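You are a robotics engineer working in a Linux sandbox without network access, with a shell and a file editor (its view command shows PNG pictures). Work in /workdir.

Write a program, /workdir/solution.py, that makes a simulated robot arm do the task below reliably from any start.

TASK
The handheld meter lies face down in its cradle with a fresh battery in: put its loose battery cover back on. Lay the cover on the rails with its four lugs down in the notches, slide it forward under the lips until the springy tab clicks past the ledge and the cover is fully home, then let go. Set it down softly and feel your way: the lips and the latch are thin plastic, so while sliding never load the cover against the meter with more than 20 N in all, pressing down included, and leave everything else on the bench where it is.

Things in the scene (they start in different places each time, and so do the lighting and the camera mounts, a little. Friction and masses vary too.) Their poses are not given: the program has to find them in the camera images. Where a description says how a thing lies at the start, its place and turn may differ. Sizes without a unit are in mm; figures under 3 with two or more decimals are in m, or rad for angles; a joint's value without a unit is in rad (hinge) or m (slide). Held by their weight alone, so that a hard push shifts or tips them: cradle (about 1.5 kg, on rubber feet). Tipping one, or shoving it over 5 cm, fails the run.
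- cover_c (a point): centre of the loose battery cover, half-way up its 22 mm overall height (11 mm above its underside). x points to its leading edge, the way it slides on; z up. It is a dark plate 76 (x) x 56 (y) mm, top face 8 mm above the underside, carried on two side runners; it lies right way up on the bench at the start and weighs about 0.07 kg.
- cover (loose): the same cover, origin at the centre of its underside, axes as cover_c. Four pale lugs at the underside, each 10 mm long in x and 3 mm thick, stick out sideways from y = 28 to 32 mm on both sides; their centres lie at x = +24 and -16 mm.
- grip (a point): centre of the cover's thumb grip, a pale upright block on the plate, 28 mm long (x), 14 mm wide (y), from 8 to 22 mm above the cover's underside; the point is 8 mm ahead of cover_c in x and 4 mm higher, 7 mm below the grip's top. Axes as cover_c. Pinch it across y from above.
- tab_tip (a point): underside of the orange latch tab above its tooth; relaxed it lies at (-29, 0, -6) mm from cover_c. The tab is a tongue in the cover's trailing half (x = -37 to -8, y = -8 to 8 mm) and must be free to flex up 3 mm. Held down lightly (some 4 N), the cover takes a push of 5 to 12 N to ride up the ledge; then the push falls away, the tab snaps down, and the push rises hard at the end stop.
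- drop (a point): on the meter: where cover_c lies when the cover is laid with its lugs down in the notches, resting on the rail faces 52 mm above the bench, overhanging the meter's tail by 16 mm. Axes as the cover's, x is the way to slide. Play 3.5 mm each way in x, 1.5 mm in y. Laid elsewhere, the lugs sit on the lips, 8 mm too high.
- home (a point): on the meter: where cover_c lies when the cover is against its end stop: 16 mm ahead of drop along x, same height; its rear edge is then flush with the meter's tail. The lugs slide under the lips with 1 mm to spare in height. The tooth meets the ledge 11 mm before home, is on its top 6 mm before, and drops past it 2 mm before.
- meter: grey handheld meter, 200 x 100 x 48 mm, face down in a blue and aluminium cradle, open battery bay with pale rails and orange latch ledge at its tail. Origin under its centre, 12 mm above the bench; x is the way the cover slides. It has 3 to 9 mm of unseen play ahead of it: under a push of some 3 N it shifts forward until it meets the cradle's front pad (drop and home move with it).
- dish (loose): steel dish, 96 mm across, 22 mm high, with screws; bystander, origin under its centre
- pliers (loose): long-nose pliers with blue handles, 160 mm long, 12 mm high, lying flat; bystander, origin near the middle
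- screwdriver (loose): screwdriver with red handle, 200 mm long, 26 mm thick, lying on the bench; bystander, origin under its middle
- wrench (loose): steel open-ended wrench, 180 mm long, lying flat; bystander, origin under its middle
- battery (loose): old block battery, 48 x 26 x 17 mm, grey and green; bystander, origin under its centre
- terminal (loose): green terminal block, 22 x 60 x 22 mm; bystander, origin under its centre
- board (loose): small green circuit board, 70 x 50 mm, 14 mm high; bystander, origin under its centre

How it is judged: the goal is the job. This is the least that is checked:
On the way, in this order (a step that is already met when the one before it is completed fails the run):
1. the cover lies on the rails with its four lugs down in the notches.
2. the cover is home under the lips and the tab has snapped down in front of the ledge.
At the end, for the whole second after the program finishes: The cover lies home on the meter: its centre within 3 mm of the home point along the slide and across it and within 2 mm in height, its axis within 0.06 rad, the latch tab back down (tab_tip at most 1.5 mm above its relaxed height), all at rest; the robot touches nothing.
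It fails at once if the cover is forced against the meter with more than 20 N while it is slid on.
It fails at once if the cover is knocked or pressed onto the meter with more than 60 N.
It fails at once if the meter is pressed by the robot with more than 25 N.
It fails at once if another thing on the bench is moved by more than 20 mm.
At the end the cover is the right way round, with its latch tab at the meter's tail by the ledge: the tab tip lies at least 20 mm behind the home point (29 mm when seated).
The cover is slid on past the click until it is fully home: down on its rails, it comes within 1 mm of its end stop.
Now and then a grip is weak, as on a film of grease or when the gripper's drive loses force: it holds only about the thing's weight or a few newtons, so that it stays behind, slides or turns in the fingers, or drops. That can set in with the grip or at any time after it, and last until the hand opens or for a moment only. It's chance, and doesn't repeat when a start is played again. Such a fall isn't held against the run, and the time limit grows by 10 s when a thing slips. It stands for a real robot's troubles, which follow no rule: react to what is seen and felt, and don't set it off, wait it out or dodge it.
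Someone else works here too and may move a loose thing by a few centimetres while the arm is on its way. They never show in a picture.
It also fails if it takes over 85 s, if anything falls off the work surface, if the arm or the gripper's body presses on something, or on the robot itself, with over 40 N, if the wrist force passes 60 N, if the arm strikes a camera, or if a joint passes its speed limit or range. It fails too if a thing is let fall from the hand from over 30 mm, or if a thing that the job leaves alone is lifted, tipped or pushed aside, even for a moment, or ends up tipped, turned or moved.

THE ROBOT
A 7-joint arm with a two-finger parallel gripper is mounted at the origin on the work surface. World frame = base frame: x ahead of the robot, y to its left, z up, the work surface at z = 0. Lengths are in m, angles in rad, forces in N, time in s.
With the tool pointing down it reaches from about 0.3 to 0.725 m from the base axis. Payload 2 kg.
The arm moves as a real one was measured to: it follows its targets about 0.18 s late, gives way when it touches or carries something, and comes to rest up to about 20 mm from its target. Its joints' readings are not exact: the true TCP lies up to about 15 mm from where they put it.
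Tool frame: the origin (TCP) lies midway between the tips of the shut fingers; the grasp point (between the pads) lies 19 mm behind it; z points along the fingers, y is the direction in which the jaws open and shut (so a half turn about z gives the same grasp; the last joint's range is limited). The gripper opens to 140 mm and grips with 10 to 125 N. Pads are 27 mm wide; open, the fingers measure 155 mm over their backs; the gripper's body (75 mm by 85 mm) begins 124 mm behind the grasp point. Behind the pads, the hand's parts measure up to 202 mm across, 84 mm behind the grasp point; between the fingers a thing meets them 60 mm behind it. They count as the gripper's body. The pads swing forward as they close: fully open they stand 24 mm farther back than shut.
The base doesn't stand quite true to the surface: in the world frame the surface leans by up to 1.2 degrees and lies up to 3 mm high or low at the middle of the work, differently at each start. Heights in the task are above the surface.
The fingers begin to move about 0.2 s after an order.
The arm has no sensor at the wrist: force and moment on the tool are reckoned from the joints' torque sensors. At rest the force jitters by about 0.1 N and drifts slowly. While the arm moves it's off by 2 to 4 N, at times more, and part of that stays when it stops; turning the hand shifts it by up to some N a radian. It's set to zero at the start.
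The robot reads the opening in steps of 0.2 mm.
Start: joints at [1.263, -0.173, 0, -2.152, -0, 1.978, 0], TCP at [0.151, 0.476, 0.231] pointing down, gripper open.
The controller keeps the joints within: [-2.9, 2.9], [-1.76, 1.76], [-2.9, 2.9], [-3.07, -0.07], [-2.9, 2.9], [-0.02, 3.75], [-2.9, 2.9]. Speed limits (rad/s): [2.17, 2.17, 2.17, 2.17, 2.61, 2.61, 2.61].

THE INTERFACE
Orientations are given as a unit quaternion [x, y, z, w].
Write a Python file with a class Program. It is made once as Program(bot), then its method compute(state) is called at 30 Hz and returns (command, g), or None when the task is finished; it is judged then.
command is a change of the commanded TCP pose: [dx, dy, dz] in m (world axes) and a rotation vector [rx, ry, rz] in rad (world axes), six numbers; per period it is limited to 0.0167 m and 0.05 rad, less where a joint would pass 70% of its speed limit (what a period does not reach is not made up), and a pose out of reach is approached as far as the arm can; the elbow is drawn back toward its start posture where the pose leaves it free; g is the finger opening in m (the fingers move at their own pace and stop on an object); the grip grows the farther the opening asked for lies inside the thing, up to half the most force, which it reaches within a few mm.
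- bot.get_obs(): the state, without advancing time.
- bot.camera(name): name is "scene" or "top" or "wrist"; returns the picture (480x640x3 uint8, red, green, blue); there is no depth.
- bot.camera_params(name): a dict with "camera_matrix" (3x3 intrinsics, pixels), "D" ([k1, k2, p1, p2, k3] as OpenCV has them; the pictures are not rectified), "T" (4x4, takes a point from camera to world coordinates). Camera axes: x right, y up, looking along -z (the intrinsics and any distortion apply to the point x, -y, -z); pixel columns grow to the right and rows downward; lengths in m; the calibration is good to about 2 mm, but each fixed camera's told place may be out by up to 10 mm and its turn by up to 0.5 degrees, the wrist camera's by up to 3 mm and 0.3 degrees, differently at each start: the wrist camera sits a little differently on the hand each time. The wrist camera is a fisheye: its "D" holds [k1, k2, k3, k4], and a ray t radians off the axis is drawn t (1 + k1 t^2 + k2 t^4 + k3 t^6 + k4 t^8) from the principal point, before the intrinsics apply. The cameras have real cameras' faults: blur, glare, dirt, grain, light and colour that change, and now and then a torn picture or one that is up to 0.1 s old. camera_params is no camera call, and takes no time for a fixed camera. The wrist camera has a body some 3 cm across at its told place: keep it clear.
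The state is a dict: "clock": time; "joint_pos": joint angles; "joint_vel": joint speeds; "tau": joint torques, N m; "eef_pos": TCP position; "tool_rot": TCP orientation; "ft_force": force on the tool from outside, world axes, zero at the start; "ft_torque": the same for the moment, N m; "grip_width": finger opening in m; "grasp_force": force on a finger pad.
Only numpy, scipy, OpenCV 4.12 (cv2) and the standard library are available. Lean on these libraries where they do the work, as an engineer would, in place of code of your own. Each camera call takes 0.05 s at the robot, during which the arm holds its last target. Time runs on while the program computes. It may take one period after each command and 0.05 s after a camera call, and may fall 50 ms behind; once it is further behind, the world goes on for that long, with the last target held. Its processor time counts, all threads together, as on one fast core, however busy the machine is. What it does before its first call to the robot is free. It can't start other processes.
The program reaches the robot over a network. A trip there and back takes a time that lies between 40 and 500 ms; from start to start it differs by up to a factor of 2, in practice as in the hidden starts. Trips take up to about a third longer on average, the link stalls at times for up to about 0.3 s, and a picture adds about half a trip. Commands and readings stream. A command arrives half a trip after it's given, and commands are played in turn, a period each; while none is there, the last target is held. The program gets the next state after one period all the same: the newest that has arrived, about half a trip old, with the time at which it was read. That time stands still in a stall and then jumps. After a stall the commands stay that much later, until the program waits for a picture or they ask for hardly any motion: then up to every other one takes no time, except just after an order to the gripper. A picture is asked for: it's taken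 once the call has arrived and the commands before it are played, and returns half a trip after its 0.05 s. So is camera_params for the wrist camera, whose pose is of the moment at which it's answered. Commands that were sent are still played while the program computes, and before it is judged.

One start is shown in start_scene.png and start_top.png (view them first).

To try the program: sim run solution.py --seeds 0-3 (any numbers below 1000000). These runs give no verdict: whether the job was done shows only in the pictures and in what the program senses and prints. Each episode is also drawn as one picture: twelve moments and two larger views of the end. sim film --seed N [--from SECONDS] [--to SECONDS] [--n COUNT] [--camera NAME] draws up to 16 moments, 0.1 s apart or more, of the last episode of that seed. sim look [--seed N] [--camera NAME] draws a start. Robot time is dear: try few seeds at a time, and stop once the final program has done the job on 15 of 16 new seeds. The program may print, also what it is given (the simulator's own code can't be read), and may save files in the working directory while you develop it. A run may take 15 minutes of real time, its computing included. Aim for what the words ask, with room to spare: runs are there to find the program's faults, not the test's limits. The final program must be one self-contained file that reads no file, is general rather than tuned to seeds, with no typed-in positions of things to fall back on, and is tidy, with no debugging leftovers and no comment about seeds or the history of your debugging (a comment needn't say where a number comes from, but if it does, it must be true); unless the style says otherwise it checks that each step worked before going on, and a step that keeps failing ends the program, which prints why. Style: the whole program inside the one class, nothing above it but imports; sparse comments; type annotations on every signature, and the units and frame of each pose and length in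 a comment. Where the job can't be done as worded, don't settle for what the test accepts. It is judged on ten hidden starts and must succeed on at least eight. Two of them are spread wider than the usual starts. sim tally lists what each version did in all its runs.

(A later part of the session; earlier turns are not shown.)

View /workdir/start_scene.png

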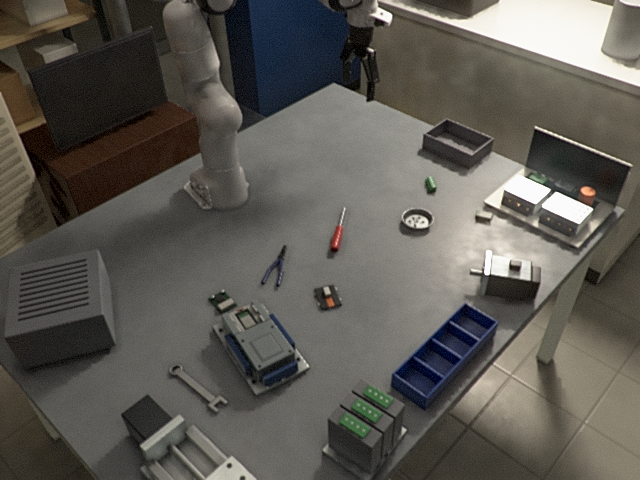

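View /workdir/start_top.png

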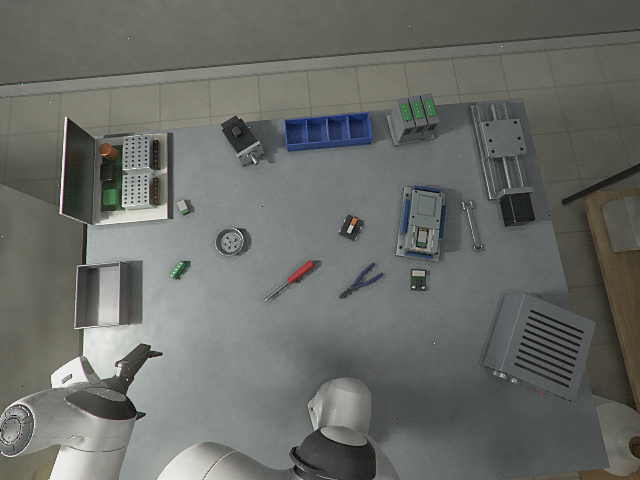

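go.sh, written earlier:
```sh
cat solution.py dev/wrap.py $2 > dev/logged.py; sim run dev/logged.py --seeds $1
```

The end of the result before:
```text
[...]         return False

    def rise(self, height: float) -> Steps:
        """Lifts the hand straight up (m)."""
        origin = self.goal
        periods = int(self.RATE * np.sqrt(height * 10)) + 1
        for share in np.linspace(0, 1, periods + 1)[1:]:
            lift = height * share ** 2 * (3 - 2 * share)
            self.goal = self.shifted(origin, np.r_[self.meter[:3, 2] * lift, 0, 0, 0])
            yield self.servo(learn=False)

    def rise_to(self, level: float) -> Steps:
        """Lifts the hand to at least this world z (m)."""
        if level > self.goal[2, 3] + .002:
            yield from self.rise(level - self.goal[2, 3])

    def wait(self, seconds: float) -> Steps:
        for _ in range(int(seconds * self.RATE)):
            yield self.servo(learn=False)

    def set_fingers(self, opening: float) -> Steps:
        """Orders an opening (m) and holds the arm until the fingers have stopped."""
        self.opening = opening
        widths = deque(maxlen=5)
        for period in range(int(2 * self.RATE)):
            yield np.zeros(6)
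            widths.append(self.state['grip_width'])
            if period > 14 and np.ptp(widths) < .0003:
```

```bash
cd /workdir; cat > dev/inj2.py <<'E'

Logged = Program
class Program(Logged):
    k=0; fake=False
    def slide(s):
        s.k+=1; s.HOLD_DOWN=-5 if s.k==1 else 3; s.fake=s.k==2
        r=yield from super().slide(); s.fake=False; s.HOLD_DOWN=3
        return r
    def take_hold(s):
        super().take_hold()
        if s.k==1: s.goal=s.shifted(s.goal,np.array([0,0,.005,0,0,0]))
    def on_meter(s):
        x=super().on_meter()
        if s.fake: x[0]=min(x[0],-.003)
        return x
E
bash dev/go.sh 18 dev/inj2.py
```

```text
seed 18: ran (77.01 s, 0.95 s of it while the program computed)
  peaks (forces smoothed over 0.04 s; joint_speed as a share of its limit): {'wrist_N': 10.34, 'joint_speed': 0.53}; upsets: ['cover was moved 35 mm at 9.0 s']
  printed:
    [0.1] survey_meter/travel
    [7.9] find_cover/travel
    [10.8] pick/pinch/travel
    [18.4] lay
       landed True [-16.5   0.1  -0.1] tilt [ -5. -54.]
       seen True [-16.1  -0.2  -1. ] q=0.64,0.85
    [27.9] slide/slide
    -12.6@1.5 -12.5@2.3 -12.5@3.6 -12.5@4.9 -12.4@5.2 -12.5@7.4 -12.4@9.2 The cover sticks 12.4 mm before home.
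    [32.7] let_go/ease_off
       seen True [-12.5   0.9   2.2] q=0.60,0.90
    [35.4] pinch/travel
       seen True [-12.4   0.8   1.9] q=0.69,0.83
    [41.0] slide/slide
    -11.1@1.9 -9.3@3.2 -8.0@4.0 -6.2@4.9 -6.1@6.4 -3.0@6.0 -3.0@7.6 -3.0@8.9 -3.0@10.3 -3.0@11.0 -3.0@11.7 -3.0@10.6 -3.0@11.4 -3.0@12.1 -3.0@11.2 -3.0@11.1 -3.0@11.3 -3.0@11.3 -3.0@12.3 -3.0@13.0 -3.0@11.5 -3.0@11.6 -3.0@11.3 -3.0@12.0 -3.0@12.5 -3.0@11.3 -3.0@11.7 -3.0@11.6 -3.0@11.4 -3.0@11.4 [60.7] let_go/ease_off
       seen True [-0.1  1.   0.5] q=0.57,0.75
    [63.4] pinch/travel
       seen True [-0.3  1.   0.5] q=0.58,0.76
    [70.0] slide/slide
    -0.3@3.1 -0.4@4.6 -0.4@6.1 -0.5@7.6 [72.6] let_go/ease_off
       seen True [-0.1 -0.8  0.4] q=0.69,0.76
    The cover is home.
    [75.3] 
    LOG 2612_-135
seed 18 drawn, picture: /workdir/pics/film_21_18.png
1 run
```

```bash
cd /workdir; python3 dev/show.py 2612_-135 x 41 62; python3 dev/show.py 2612_-135 f | grep "fit meter" | cut -c1-75 | sed -n '14,50p'
```

View /workdir/pics/t2.png

```text
33.0 v19 fit meter q=0.89 [445.  -94.5  61.2] [   3.2  -53.7 -306.5] hand [
35.6 v20 fit meter q=0.90 [444.4 -94.7  61.1] [  15.2  -53.7 -306.3] hand [
36.6 v21 fit meter q=0.83 [444.4 -94.7  61.1] [  15.2  -53.7 -306.3] hand [
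41.2 v22 fit meter q=0.83 [444.4 -94.3  61.1] [  15.2  -53.7 -306.2] hand [
41.9 v23 fit meter q=0.90 [445.3 -94.5  61.2] [  15.2  -53.7 -306.1] hand [
42.6 v24 fit meter q=0.78 [444.9 -94.4  61.2] [  15.2  -53.7 -306. ] hand [
43.2 v25 fit meter q=0.79 [445.3 -94.4  61.2] [  15.2  -53.7 -305.9] hand [
43.9 v26 fit meter q=0.89 [444.7 -94.3  61.1] [  15.2  -53.7 -305.9] hand [
44.5 v27 fit meter q=0.89 [444.8 -94.3  61.2] [  15.2  -53.7 -305.8] hand [
45.2 v28 fit meter q=0.82 [444.5 -94.1  61.1] [  15.2  -53.7 -305.8] hand [
45.8 v29 fit meter q=0.85 [444.8 -94.2  61.2] [  15.2  -53.7 -305.7] hand [
46.5 v30 fit meter q=0.86 [444.9 -94.3  61.2] [  15.2  -53.7 -305.6] hand [
47.2 v31 fit meter q=0.86 [445.  -94.3  61.2] [  15.2  -53.7 -305.6] hand [
47.8 v32 fit meter q=0.84 [445.  -94.3  61.2] [  15.2  -53.7 -305.5] hand [
48.5 v33 fit meter q=0.85 [445.  -94.3  61.2] [  15.2  -53.7 -305.5] hand [
49.1 v34 fit meter q=0.84 [446.2 -94.5  61.2] [  15.2  -53.7 -305.5] hand [
49.8 v35 fit meter q=0.82 [448.8 -95.   61.4] [  15.2  -53.7 -305.6] hand [
50.5 v36 fit meter q=0.80 [449.2 -95.1  61.4] [  15.2  -53.7 -305.8] hand [
51.2 v37 fit meter q=0.81 [452.2 -95.7  61.6] [  15.2  -53.7 -305.9] hand [
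51.8 v38 fit meter q=0.81 [455.1 -96.4  61.7] [  15.2  -53.7 -306.1] hand [
52.5 v39 fit meter q=0.83 [457.7 -97.1  61.9] [  15.2  -53.7 -306.4] hand [
53.1 v40 fit meter q=0.79 [460.3 -97.7  62. ] [  15.2  -53.7 -306.6] hand [
53.8 v41 fit meter q=0.78 [460.8 -97.9  62. ] [  15.2  -53.7 -306.8] hand [
54.5 v42 fit meter q=0.77 [460.8 -97.9  62. ] [  15.2  -53.7 -307. ] hand [
55.1 v43 fit meter q=0.78 [463.8 -98.8  62.2] [  15.2  -53.7 -307.2] hand [
55.8 v44 fit meter q=0.78 [466.6 -99.5  62.4] [  15.3  -53.7 -307.4] hand [
56.5 v45 fit meter q=0.80 [ 469.5 -100.4   62.5] [  15.3  -53.7 -307.7] han
57.1 v46 fit meter q=0.75 [ 470.2 -100.6   62.6] [  15.3  -53.7 -307.9] han
57.8 v47 fit meter q=0.76 [ 470.2 -100.6   62.6] [  15.3  -53.7 -308. ] han
58.4 v48 fit meter q=0.76 [ 472.  -101.2   62.7] [  15.3  -53.7 -308.1] han
59.0 v49 fit meter q=0.76 [ 474.6 -102.    62.8] [  15.3  -53.7 -308.3] han
59.7 v50 fit meter q=0.77 [ 476.8 -102.7   62.9] [  15.3  -53.6 -308.5] han
60.3 v51 fit meter q=0.77 [ 479.2 -103.4   63.1] [  15.3  -53.6 -308.7] han
61.0 v52 fit meter q=0.77 [ 482.1 -104.3   63.2] [  15.3  -53.6 -308.8] han
63.6 v53 fit meter q=0.75 [ 482.2 -104.9   63.2] [  15.4  -53.6 -309.3] han
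64.6 v54 fit meter q=0.76 [ 482.2 -104.9   63.2] [  15.4  -53.6 -309.6] han
70.3 v55 fit meter q=0.73 [ 482.1 -104.5   63.2] [  15.4  -53.6 -309.6] han
```

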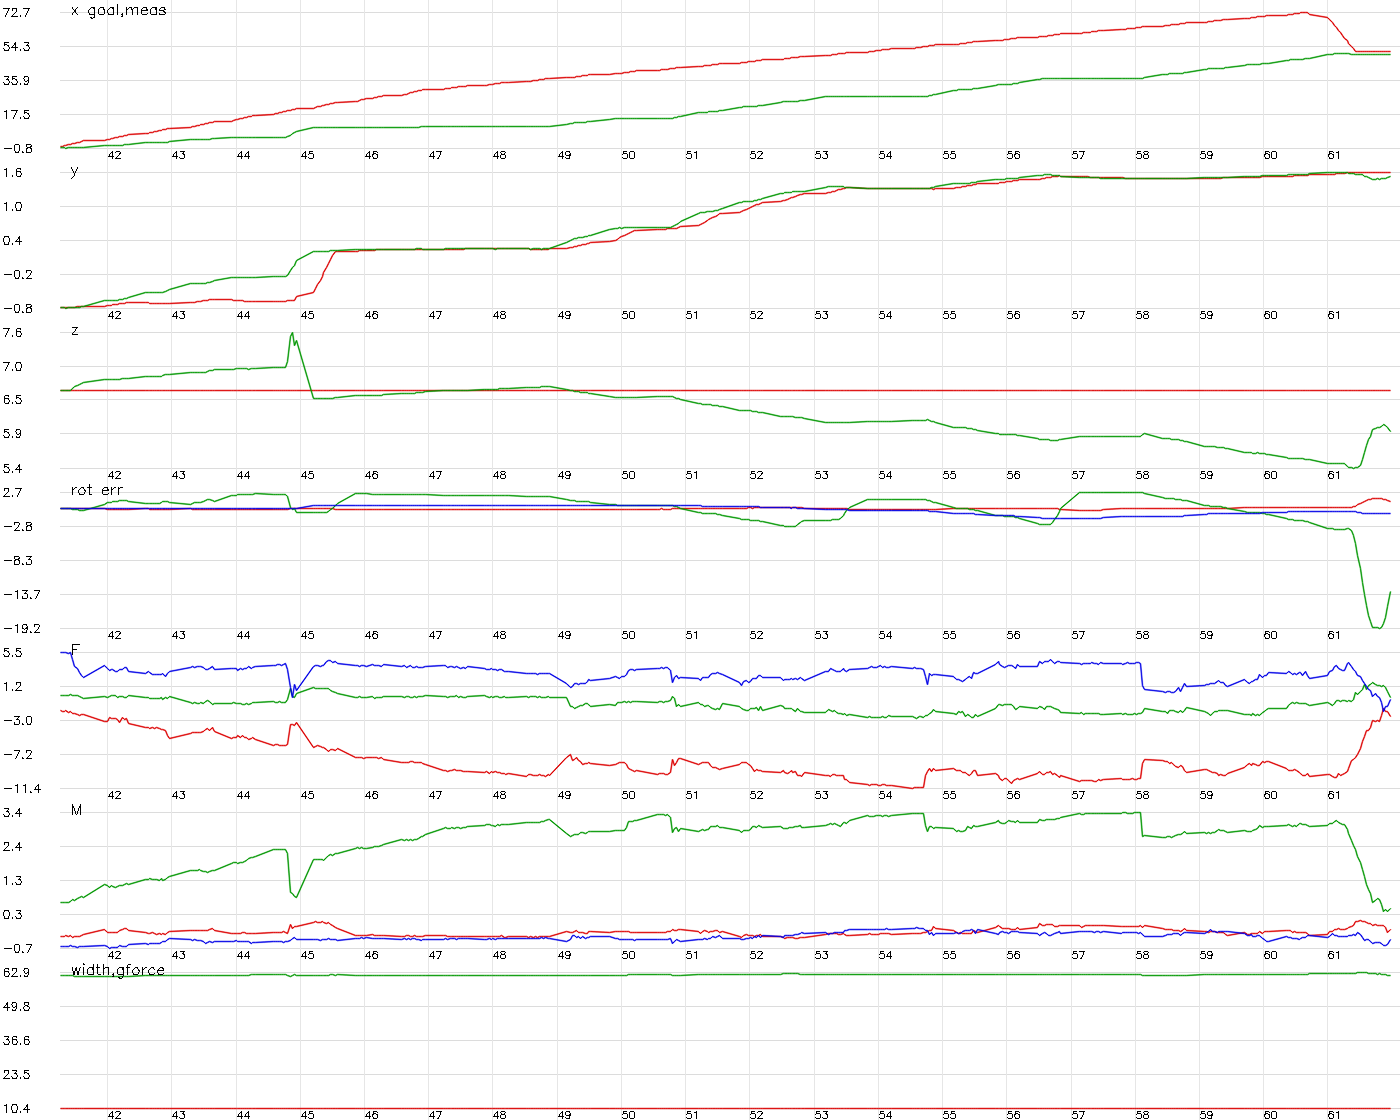

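```bash
cd /workdir; python3 - <<'E'
s=open('solution.py').read()
def rep(a,b):
    global s
    assert s.count(a)==1,(s.count(a),a); s=s.replace(a,b)
rep("    HOLD_DOWN = 3.0  # N\n","    TOUCH = 3.0  # N, a light press\n")
rep("down=self.HOLD_DOWN)","down=self.TOUCH)")
rep("self.meter = self.cover = np.eye(4)  # poses, world","self.meter = self.surveyed = self.cover = np.eye(4)  # poses, world")
rep("        self.job = self.run()\n","        self.hold_down = self.TOUCH  # N while sliding\n        self.leeway = 0.013  # m the meter may advance from where it was surveyed: its play and a margin\n        self.job = self.run()\n")
rep(".mean().as_rotvec())\n",".mean().as_rotvec())\n        self.surveyed = self.meter\n")
rep("0.0, self.HOLD_DOWN, 0","0.0, self.hold_down, 0")
rep("(self.HOLD_DOWN - felt @ up) / self.RATE, 0, 7)","(self.hold_down - felt @ up) / self.RATE, 0, self.hold_down + 4)")
rep('''                if moved < .0005 and (gap < .0015 and push > 6.5 or gap < .0025 and push > 13):
                    return True
''','''                shoved = (self.meter - self.surveyed)[:3, 3] @ ahead > self.leeway
                if moved < .0005 and (gap < .0015 and push > 6.5 or gap < .002 and (push > 9.5 or shoved)):
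                    return True
                if shoved:
                    print('The cradle is sliding: the next push will press down harder.')
                    self.hold_down, self.leeway = min(self.hold_down + 2.5, 8), self.leeway + .004
                    return False
''')
rep("            if period > 14 and","            if period > 14 and")
open('solution.py','w').write(s)
E
cat > dev/inj2.py <<'E'

Logged = Program
class Program(Logged):
    k=0; fake=False
    def slide(s):
        s.k+=1; s.fake=s.k==1
        r=yield from super().slide(); s.fake=False
        return r
    def on_meter(s):
        x=super().on_meter()
        if s.fake: x[0]=min(x[0],-.003)
        return x
E
awk 'length>120' solution.py; grep -n HOLD_DOWN solution.py; bash dev/go.sh 19 dev/inj2.py
```

```text
seed 19: ran (57.91 s, 0.48 s of it while the program computed)
  peaks (forces smoothed over 0.04 s; joint_speed as a share of its limit): {'wrist_N': 9.61, 'joint_speed': 0.55}
  printed:
    [0.1] survey_meter/travel
    [6.7] find_cover/travel
    [11.0] pick/pinch/travel
    [19.6] lay
       landed True [-15.7   0.4   2. ] tilt [ 12. -52.]
       seen True [-15.4   0.3   1.7] q=0.60,0.76
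    [33.0] slide/slide
    -13.8@0.7 -11.1@1.3 -10.4@2.7 -8.4@3.2 -6.5@4.1 -6.5@4.0 -6.2@4.0 -3.0@3.5 -3.0@4.9 -3.0@6.3 -3.0@7.5 -3.0@8.0 -3.0@8.3 -3.0@8.3 The cradle is sliding: the next push will press down harder.
    [42.0] let_go/ease_off
       seen True [-0.2 -1.6  0.9] q=0.80,0.81
    [44.6] pinch/travel
       seen True [-0.4 -1.6  0.7] q=0.81,0.84
    [50.0] slide/slide
    -0.3@1.7 -0.2@3.0 -0.3@4.1 -0.2@5.5 -0.2@6.7 [53.5] let_go/ease_off
       seen True [-0.2  1.4  0.9] q=0.79,0.87
    The cover is home.
    [56.2] 
    LOG 2814_-94
seed 19 drawn, picture: /workdir/pics/film_22_19.png
1 run
```

```bash
cd /workdir; md5sum solution.py; python3 - <<'E'
import ast
t=ast.parse(open('solution.py').read())
print([type(n).__name__ for n in t.body])
print('unannotated',[f.name for f in ast.walk(t) if isinstance(f,ast.FunctionDef) and (f.returns is None or any(a.annotation is None and a.arg not in('self','cls') for a in f.args.args))])
E
sim run solution.py --seeds 1000-1007
```

```text
293d20956da205fb06e7d4cf3ca30e71  solution.py
['ImportFrom', 'ImportFrom', 'Import', 'Import', 'ImportFrom', 'ClassDef']
unannotated []
seed 1000: ran (42.18 s, 0.4 s of it while the program computed)
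  peaks (forces smoothed over 0.04 s; joint_speed as a share of its limit): {'wrist_N': 7.19, 'joint_speed': 0.36}; upsets: ['cover was moved 30 mm at 10.2 s']
  printed:
    The cover is home.
seed 1001: ran (36.44 s, 0.43 s of it while the program computed)
  peaks (forces smoothed over 0.04 s; joint_speed as a share of its limit): {'wrist_N': 7.08, 'joint_speed': 0.57}; upsets: ['cover was moved 31 mm at 7.3 s']
  printed:
    The cover is home.
seed 1002: ran (37.38 s, 0.54 s of it while the program computed)
  peaks (forces smoothed over 0.04 s; joint_speed as a share of its limit): {'wrist_N': 7.43, 'joint_speed': 0.4}
  printed:
    The cover is home.
seed 1003: ran (38.3 s, 0.41 s of it while the program computed)
  peaks (forces smoothed over 0.04 s; joint_speed as a share of its limit): {'wrist_N': 7.62, 'joint_speed': 0.26}; upsets: ['cover was moved 34 mm at 2.3 s']
  printed:
    The cover is home.
seed 1004: ran (38.16 s, 0.52 s of it while the program computed)
  peaks (forces smoothed over 0.04 s; joint_speed as a share of its limit): {'wrist_N': 7.26, 'joint_speed': 0.32}; upsets: ['cover was moved 32 mm at 2.8 s']
  printed:
    The cover is home.
seed 1005: ran (63.8 s, 0.52 s of it while the program computed)
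  peaks (forces smoothed over 0.04 s; joint_speed as a share of its limit): {'wrist_N': 8.75, 'joint_speed': 0.55}
  printed:
    The cover is not following the fingers.
    The cover is not following the fingers.
    The cover is home.
seed 1006: ran (35.68 s, 0.38 s of it while the program computed)
  peaks (forces smoothed over 0.04 s; joint_speed as a share of its limit): {'wrist_N': 6.99, 'joint_speed': 0.41}; upsets: ['cover was moved 27 mm at 7.9 s']
  printed:
    The cover is home.
seed 1007: ran (40.58 s, 0.39 s of it while the program computed)
  peaks (forces smoothed over 0.04 s; joint_speed as a share of its limit): {'wrist_N': 7.83, 'joint_speed': 0.36}; upsets: ['cover was moved 19 mm at 6.6 s']
  printed:
    The grip has gone weak.
    The cover is home.
seed 1000 drawn, picture: /workdir/pics/film_30_1000.png
seed 1001 drawn, picture: /workdir/pics/film_30_1001.png
seed 1002 drawn, picture: /workdir/pics/film_30_1002.png
seed 1003 drawn, picture: /workdir/pics/film_30_1003.png
seed 1004 drawn, picture: /workdir/pics/film_30_1004.png
seed 1005 drawn, picture: /workdir/pics/film_30_1005.png
seed 1006 drawn, picture: /workdir/pics/film_30_1006.png
seed 1007 drawn, picture: /workdir/pics/film_30_1007.png
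8 run
```

```bash
cd /workdir; sim run solution.py --seeds 1008-1015; sim tally | tail -30; md5sum solution.py
```

View /workdir/pics/film_30_1005.png

```text
seed 1008: ran (36.33 s, 0.45 s of it while the program computed)
  peaks (forces smoothed over 0.04 s; joint_speed as a share of its limit): {'wrist_N': 7.09, 'joint_speed': 0.31}; upsets: ['cover was moved 19 mm at 6.6 s']
  printed:
    The cover is home.
seed 1009: ran (44.19 s, 0.32 s of it while the program computed)
  peaks (forces smoothed over 0.04 s; joint_speed as a share of its limit): {'wrist_N': 8.09, 'joint_speed': 0.4}; upsets: ['cover was moved 32 mm at 3.3 s']
  printed:
    The cover is home.
seed 1010: ran (38.84 s, 0.49 s of it while the program computed)
  peaks (forces smoothed over 0.04 s; joint_speed as a share of its limit): {'wrist_N': 7.5, 'joint_speed': 0.34}
  printed:
    The cover is home.
seed 1011: ran (37.8 s, 0.53 s of it while the program computed)
  peaks (forces smoothed over 0.04 s; joint_speed as a share of its limit): {'wrist_N': 7.85, 'joint_speed': 0.39}; upsets: ['cover was moved 32 mm at 6.6 s']
  printed:
    The cover is home.
seed 1012: ran (39.99 s, 0.39 s of it while the program computed)
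  peaks (forces smoothed over 0.04 s; joint_speed as a share of its limit): {'wrist_N': 9.12, 'joint_speed': 0.46}
  printed:
    The cover is home.
seed 1013: ran (39.22 s, 0.47 s of it while the program computed)
  peaks (forces smoothed over 0.04 s; joint_speed as a share of its limit): {'wrist_N': 7.23, 'joint_speed': 0.56}; upsets: ['cover was moved 30 mm at 7.9 s']
  printed:
    The grip is weak.
    The cover is home.
seed 1014: ran (37.13 s, 0.51 s of it while the program computed)
  peaks (forces smoothed over 0.04 s; joint_speed as a share of its limit): {'wrist_N': 7.81, 'joint_speed': 0.47}
  printed:
    The cover is home.
seed 1015: ran (37.33 s, 0.52 s of it while the program computed)
  peaks (forces smoothed over 0.04 s; joint_speed as a share of its limit): {'wrist_N': 6.85, 'joint_speed': 0.54}; upsets: ['cover was moved 29 mm at 7.6 s']
  printed:
    The cover is home.
seed 1008 drawn, picture: /workdir/pics/film_38_1008.png
seed 1009 drawn, picture: /workdir/pics/film_38_1009.png
seed 1010 drawn, picture: /workdir/pics/film_38_1010.png
seed 1011 drawn, picture: /workdir/pics/film_38_1011.png
seed 1012 drawn, picture: /workdir/pics/film_38_1012.png
seed 1013 drawn, picture: /workdir/pics/film_38_1013.png
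seed 1014 drawn, picture: /workdir/pics/film_38_1014.png
seed 1015 drawn, picture: /workdir/pics/film_38_1015.png
8 run
version 1, dev/probe0.py: 2 runs, on seeds 0-1; peak wrist force 0 N, highest fall 0 mm, largest shift of a thing to be left alone 0 mm
version 2, dev/probe1.py: 1 runs, on seeds 1; peak wrist force 20 N, highest fall 0 mm, largest shift of a thing to be left alone 0 mm
version 3, dev/logged.py: 1 runs, on seeds 1; peak wrist force 8 N, highest fall 0 mm, largest shift of a thing to be left alone 0 mm
version 4, dev/logged.py: 4 runs, on seeds 2-5; peak wrist force 10 N, highest fall 0 mm, largest shift of a thing to be left alone 0 mm
version 5, dev/logged.py: 6 runs, on seeds 6-11; peak wrist force 8 N, highest fall 0 mm, largest shift of a thing to be left alone 0 mm
version 6, dev/logged.py: 4 runs, on seeds 12-13,15,28; peak wrist force 8 N, highest fall 63 mm, largest shift of a thing to be left alone 0 mm
version 7, dev/logged.py: 2 runs, on seeds 16-17; peak wrist force 8 N, highest fall 15 mm, largest shift of a thing to be left alone 0 mm
version 8, dev/logged.py: 1 runs, on seeds 18; peak wrist force 10 N, highest fall 0 mm, largest shift of a thing to be left alone 0 mm
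version 9, dev/logged.py: 1 runs, on seeds 19; peak wrist force 10 N, highest fall 0 mm, largest shift of a thing to be left alone 0 mm
version 10, solution.py as it stands: 16 runs, on seeds 1000-1015; peak wrist force 9 N, highest fall 0 mm, largest shift of a thing to be left alone 0 mm
293d20956da205fb06e7d4cf3ca30e71  solution.py
```

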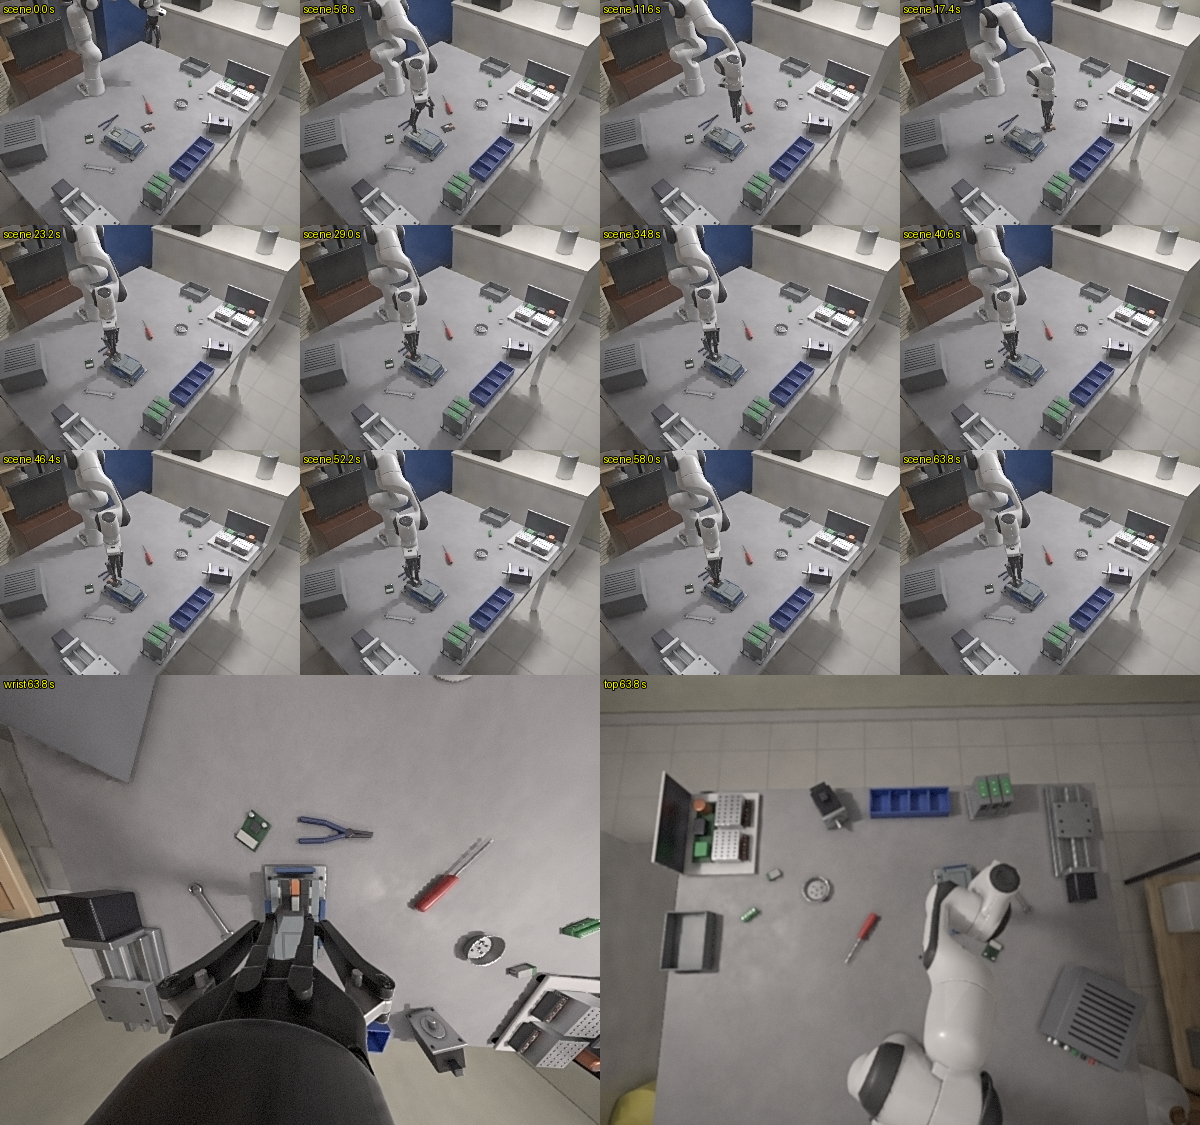

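```bash
cd /workdir; python3 - <<'E'
import cv2,numpy as np
o=[]
for s in range(1000,1016):
    im=cv2.imread(f'pics/film_{30 if s<1008 else 38}_{s}.png')[855:945,250:340].astype(np.float32)
    im=cv2.resize(np.clip(im*235/np.percentile(im,98),0,255).astype(np.uint8),None,fx=4,fy=4,interpolation=cv2.INTER_CUBIC)
    cv2.putText(im,str(s),(4,20),0,.7,(0,255,255),2);o.append(im)
cv2.imwrite('pics/ends.png',np.vstack([np.hstack(o[i:i+4]) for i in range(0,16,4)]))
E
f=$(sim film --seed 1005 --from 28 --to 50.5 --n 16 --camera wrist | awk '{print $NF}'); python3 - "$f" <<'E'
import cv2,numpy as np,sys
im=cv2.imread(sys.argv[1]);print(im.shape);h,w=im.shape[0]//4,im.shape[1]//4;o=[]
for r in range(4):
  for c in range(4):
    t=im[r*h:(r+1)*h,c*w:(c+1)*w];z=cv2.resize(t[int(h*.41):int(h*.59),int(w*.42):int(w*.555)],(320,320),interpolation=cv2.INTER_CUBIC);z[:16,:90]=t[:16,:90];o.append(z)
cv2.imwrite('pics/t.png',np.vstack([np.hstack(o[i:i+4]) for i in range(0,16,4)]))
E
```

View /workdir/pics/ends.png

View /workdir/pics/t.png

```text
(900, 1200, 3)
```

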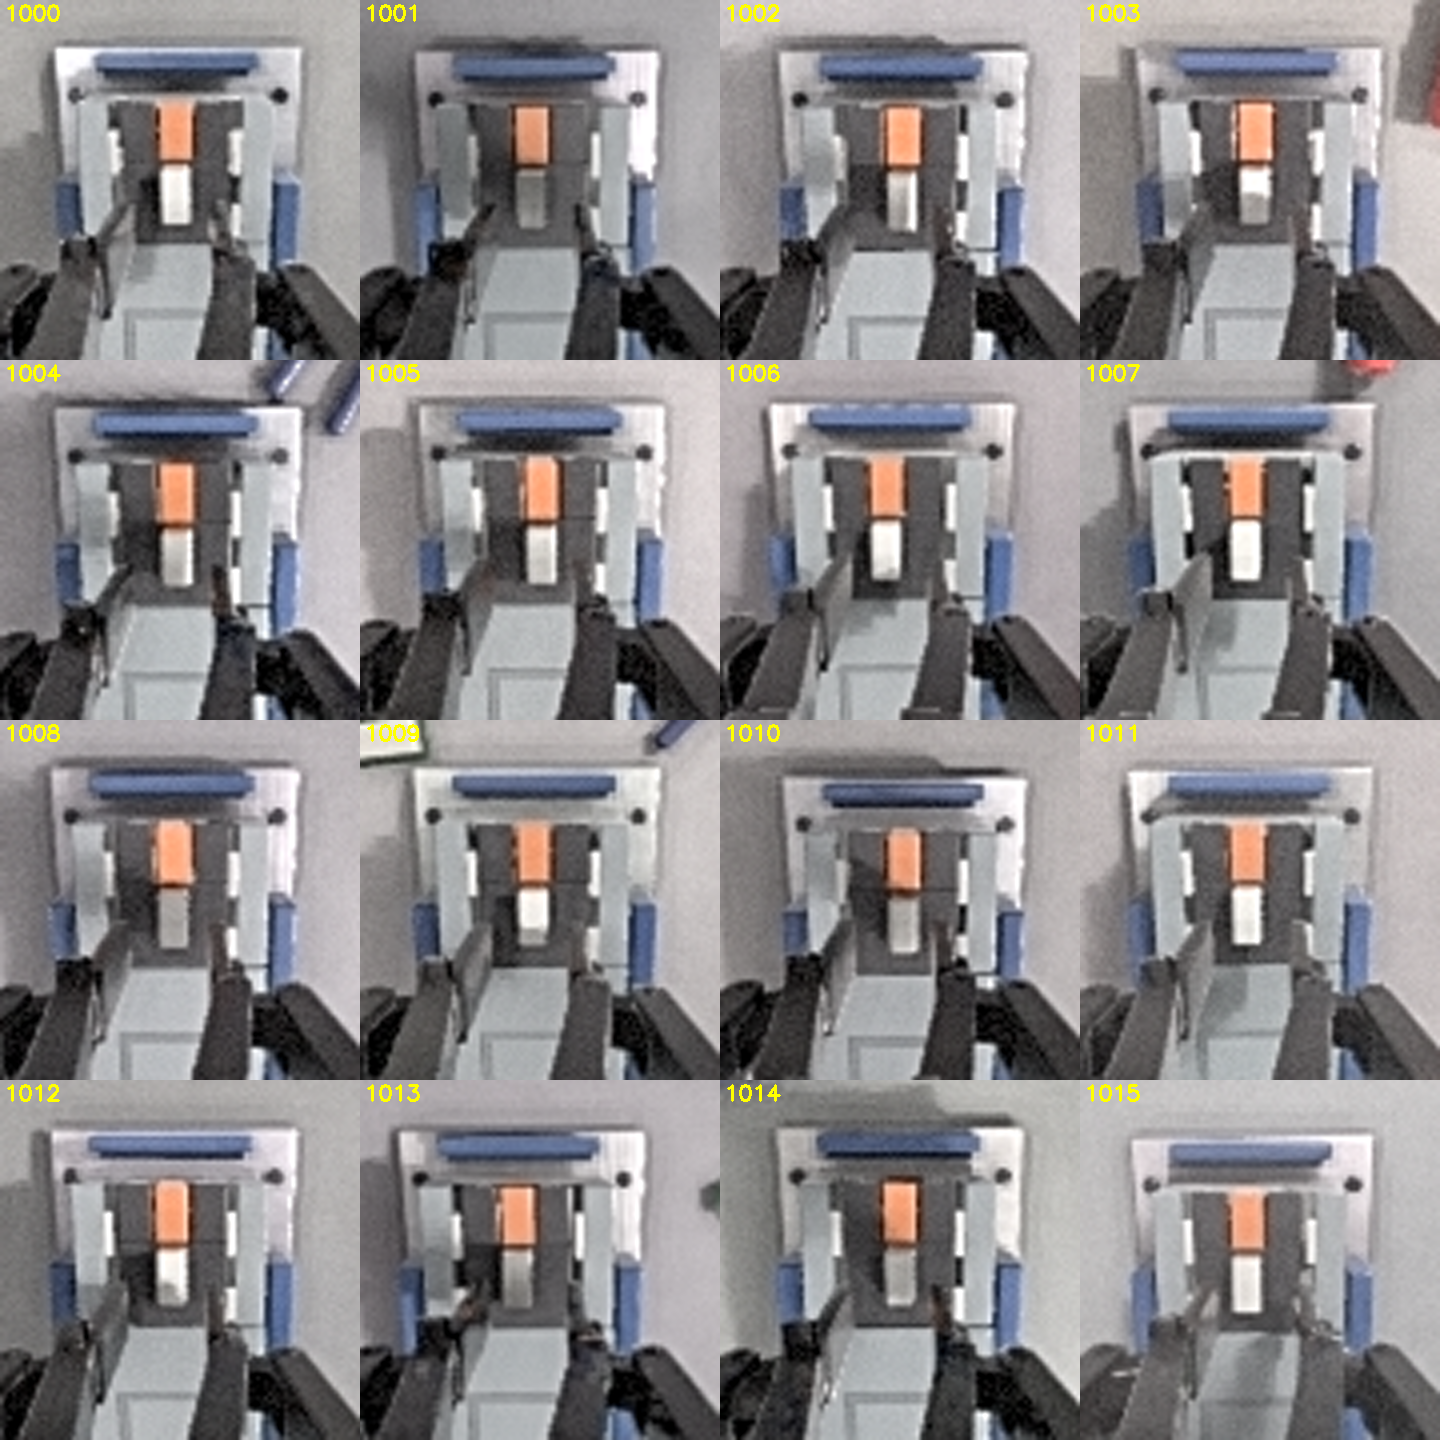

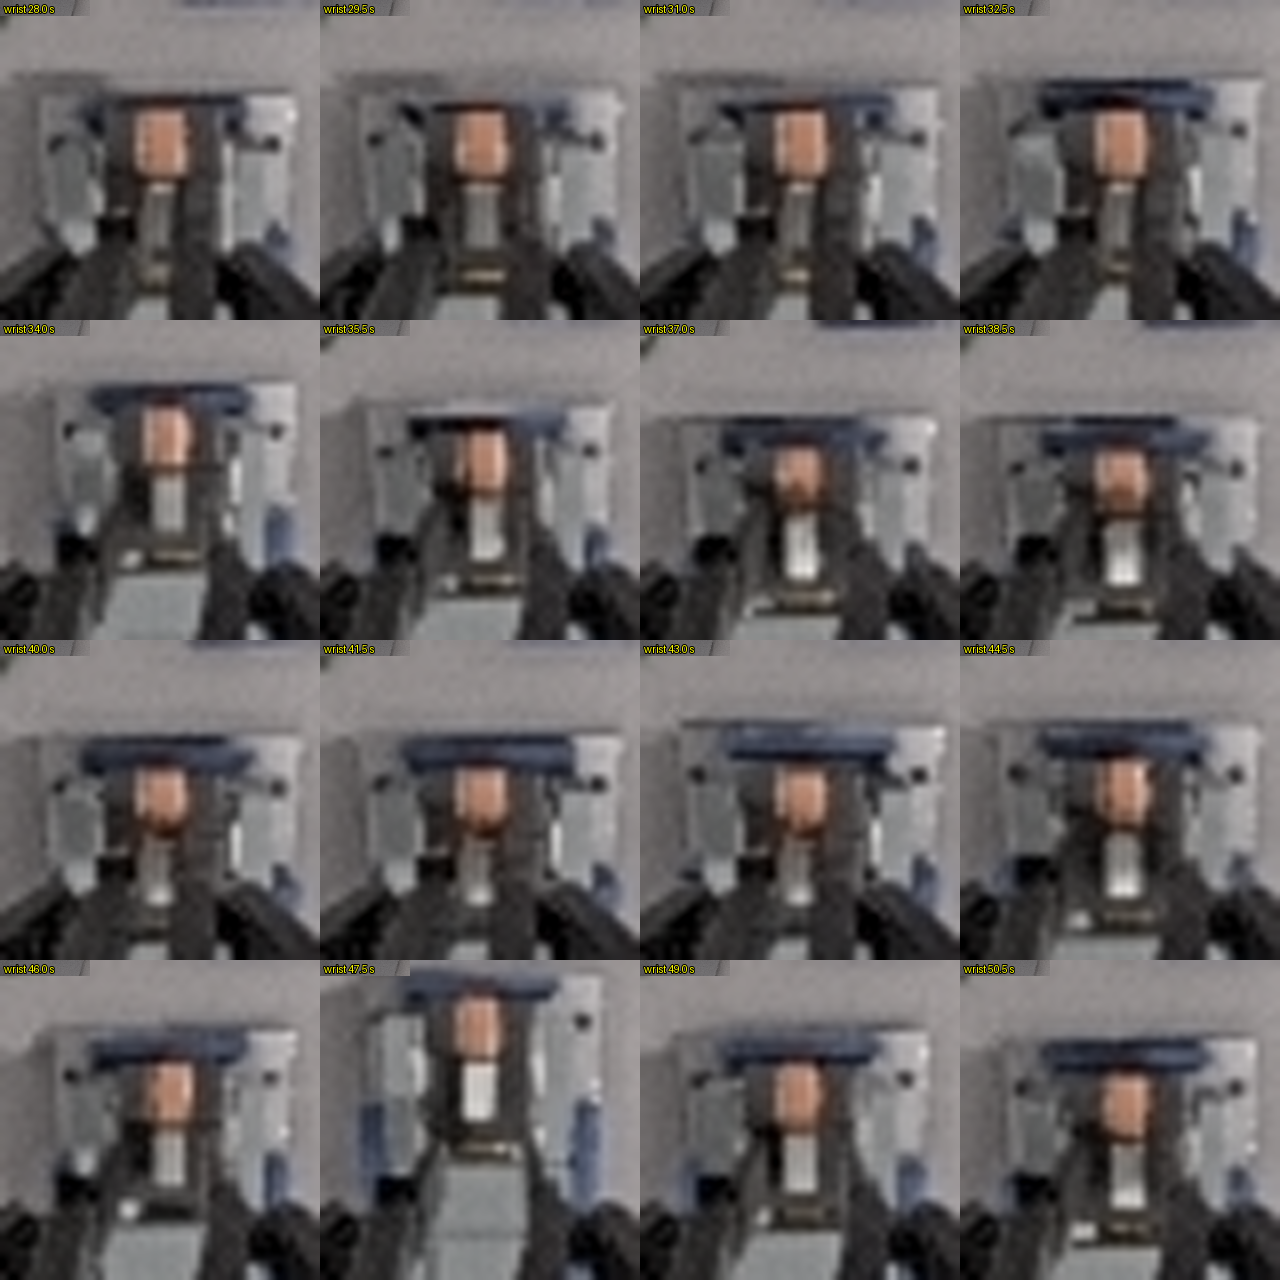

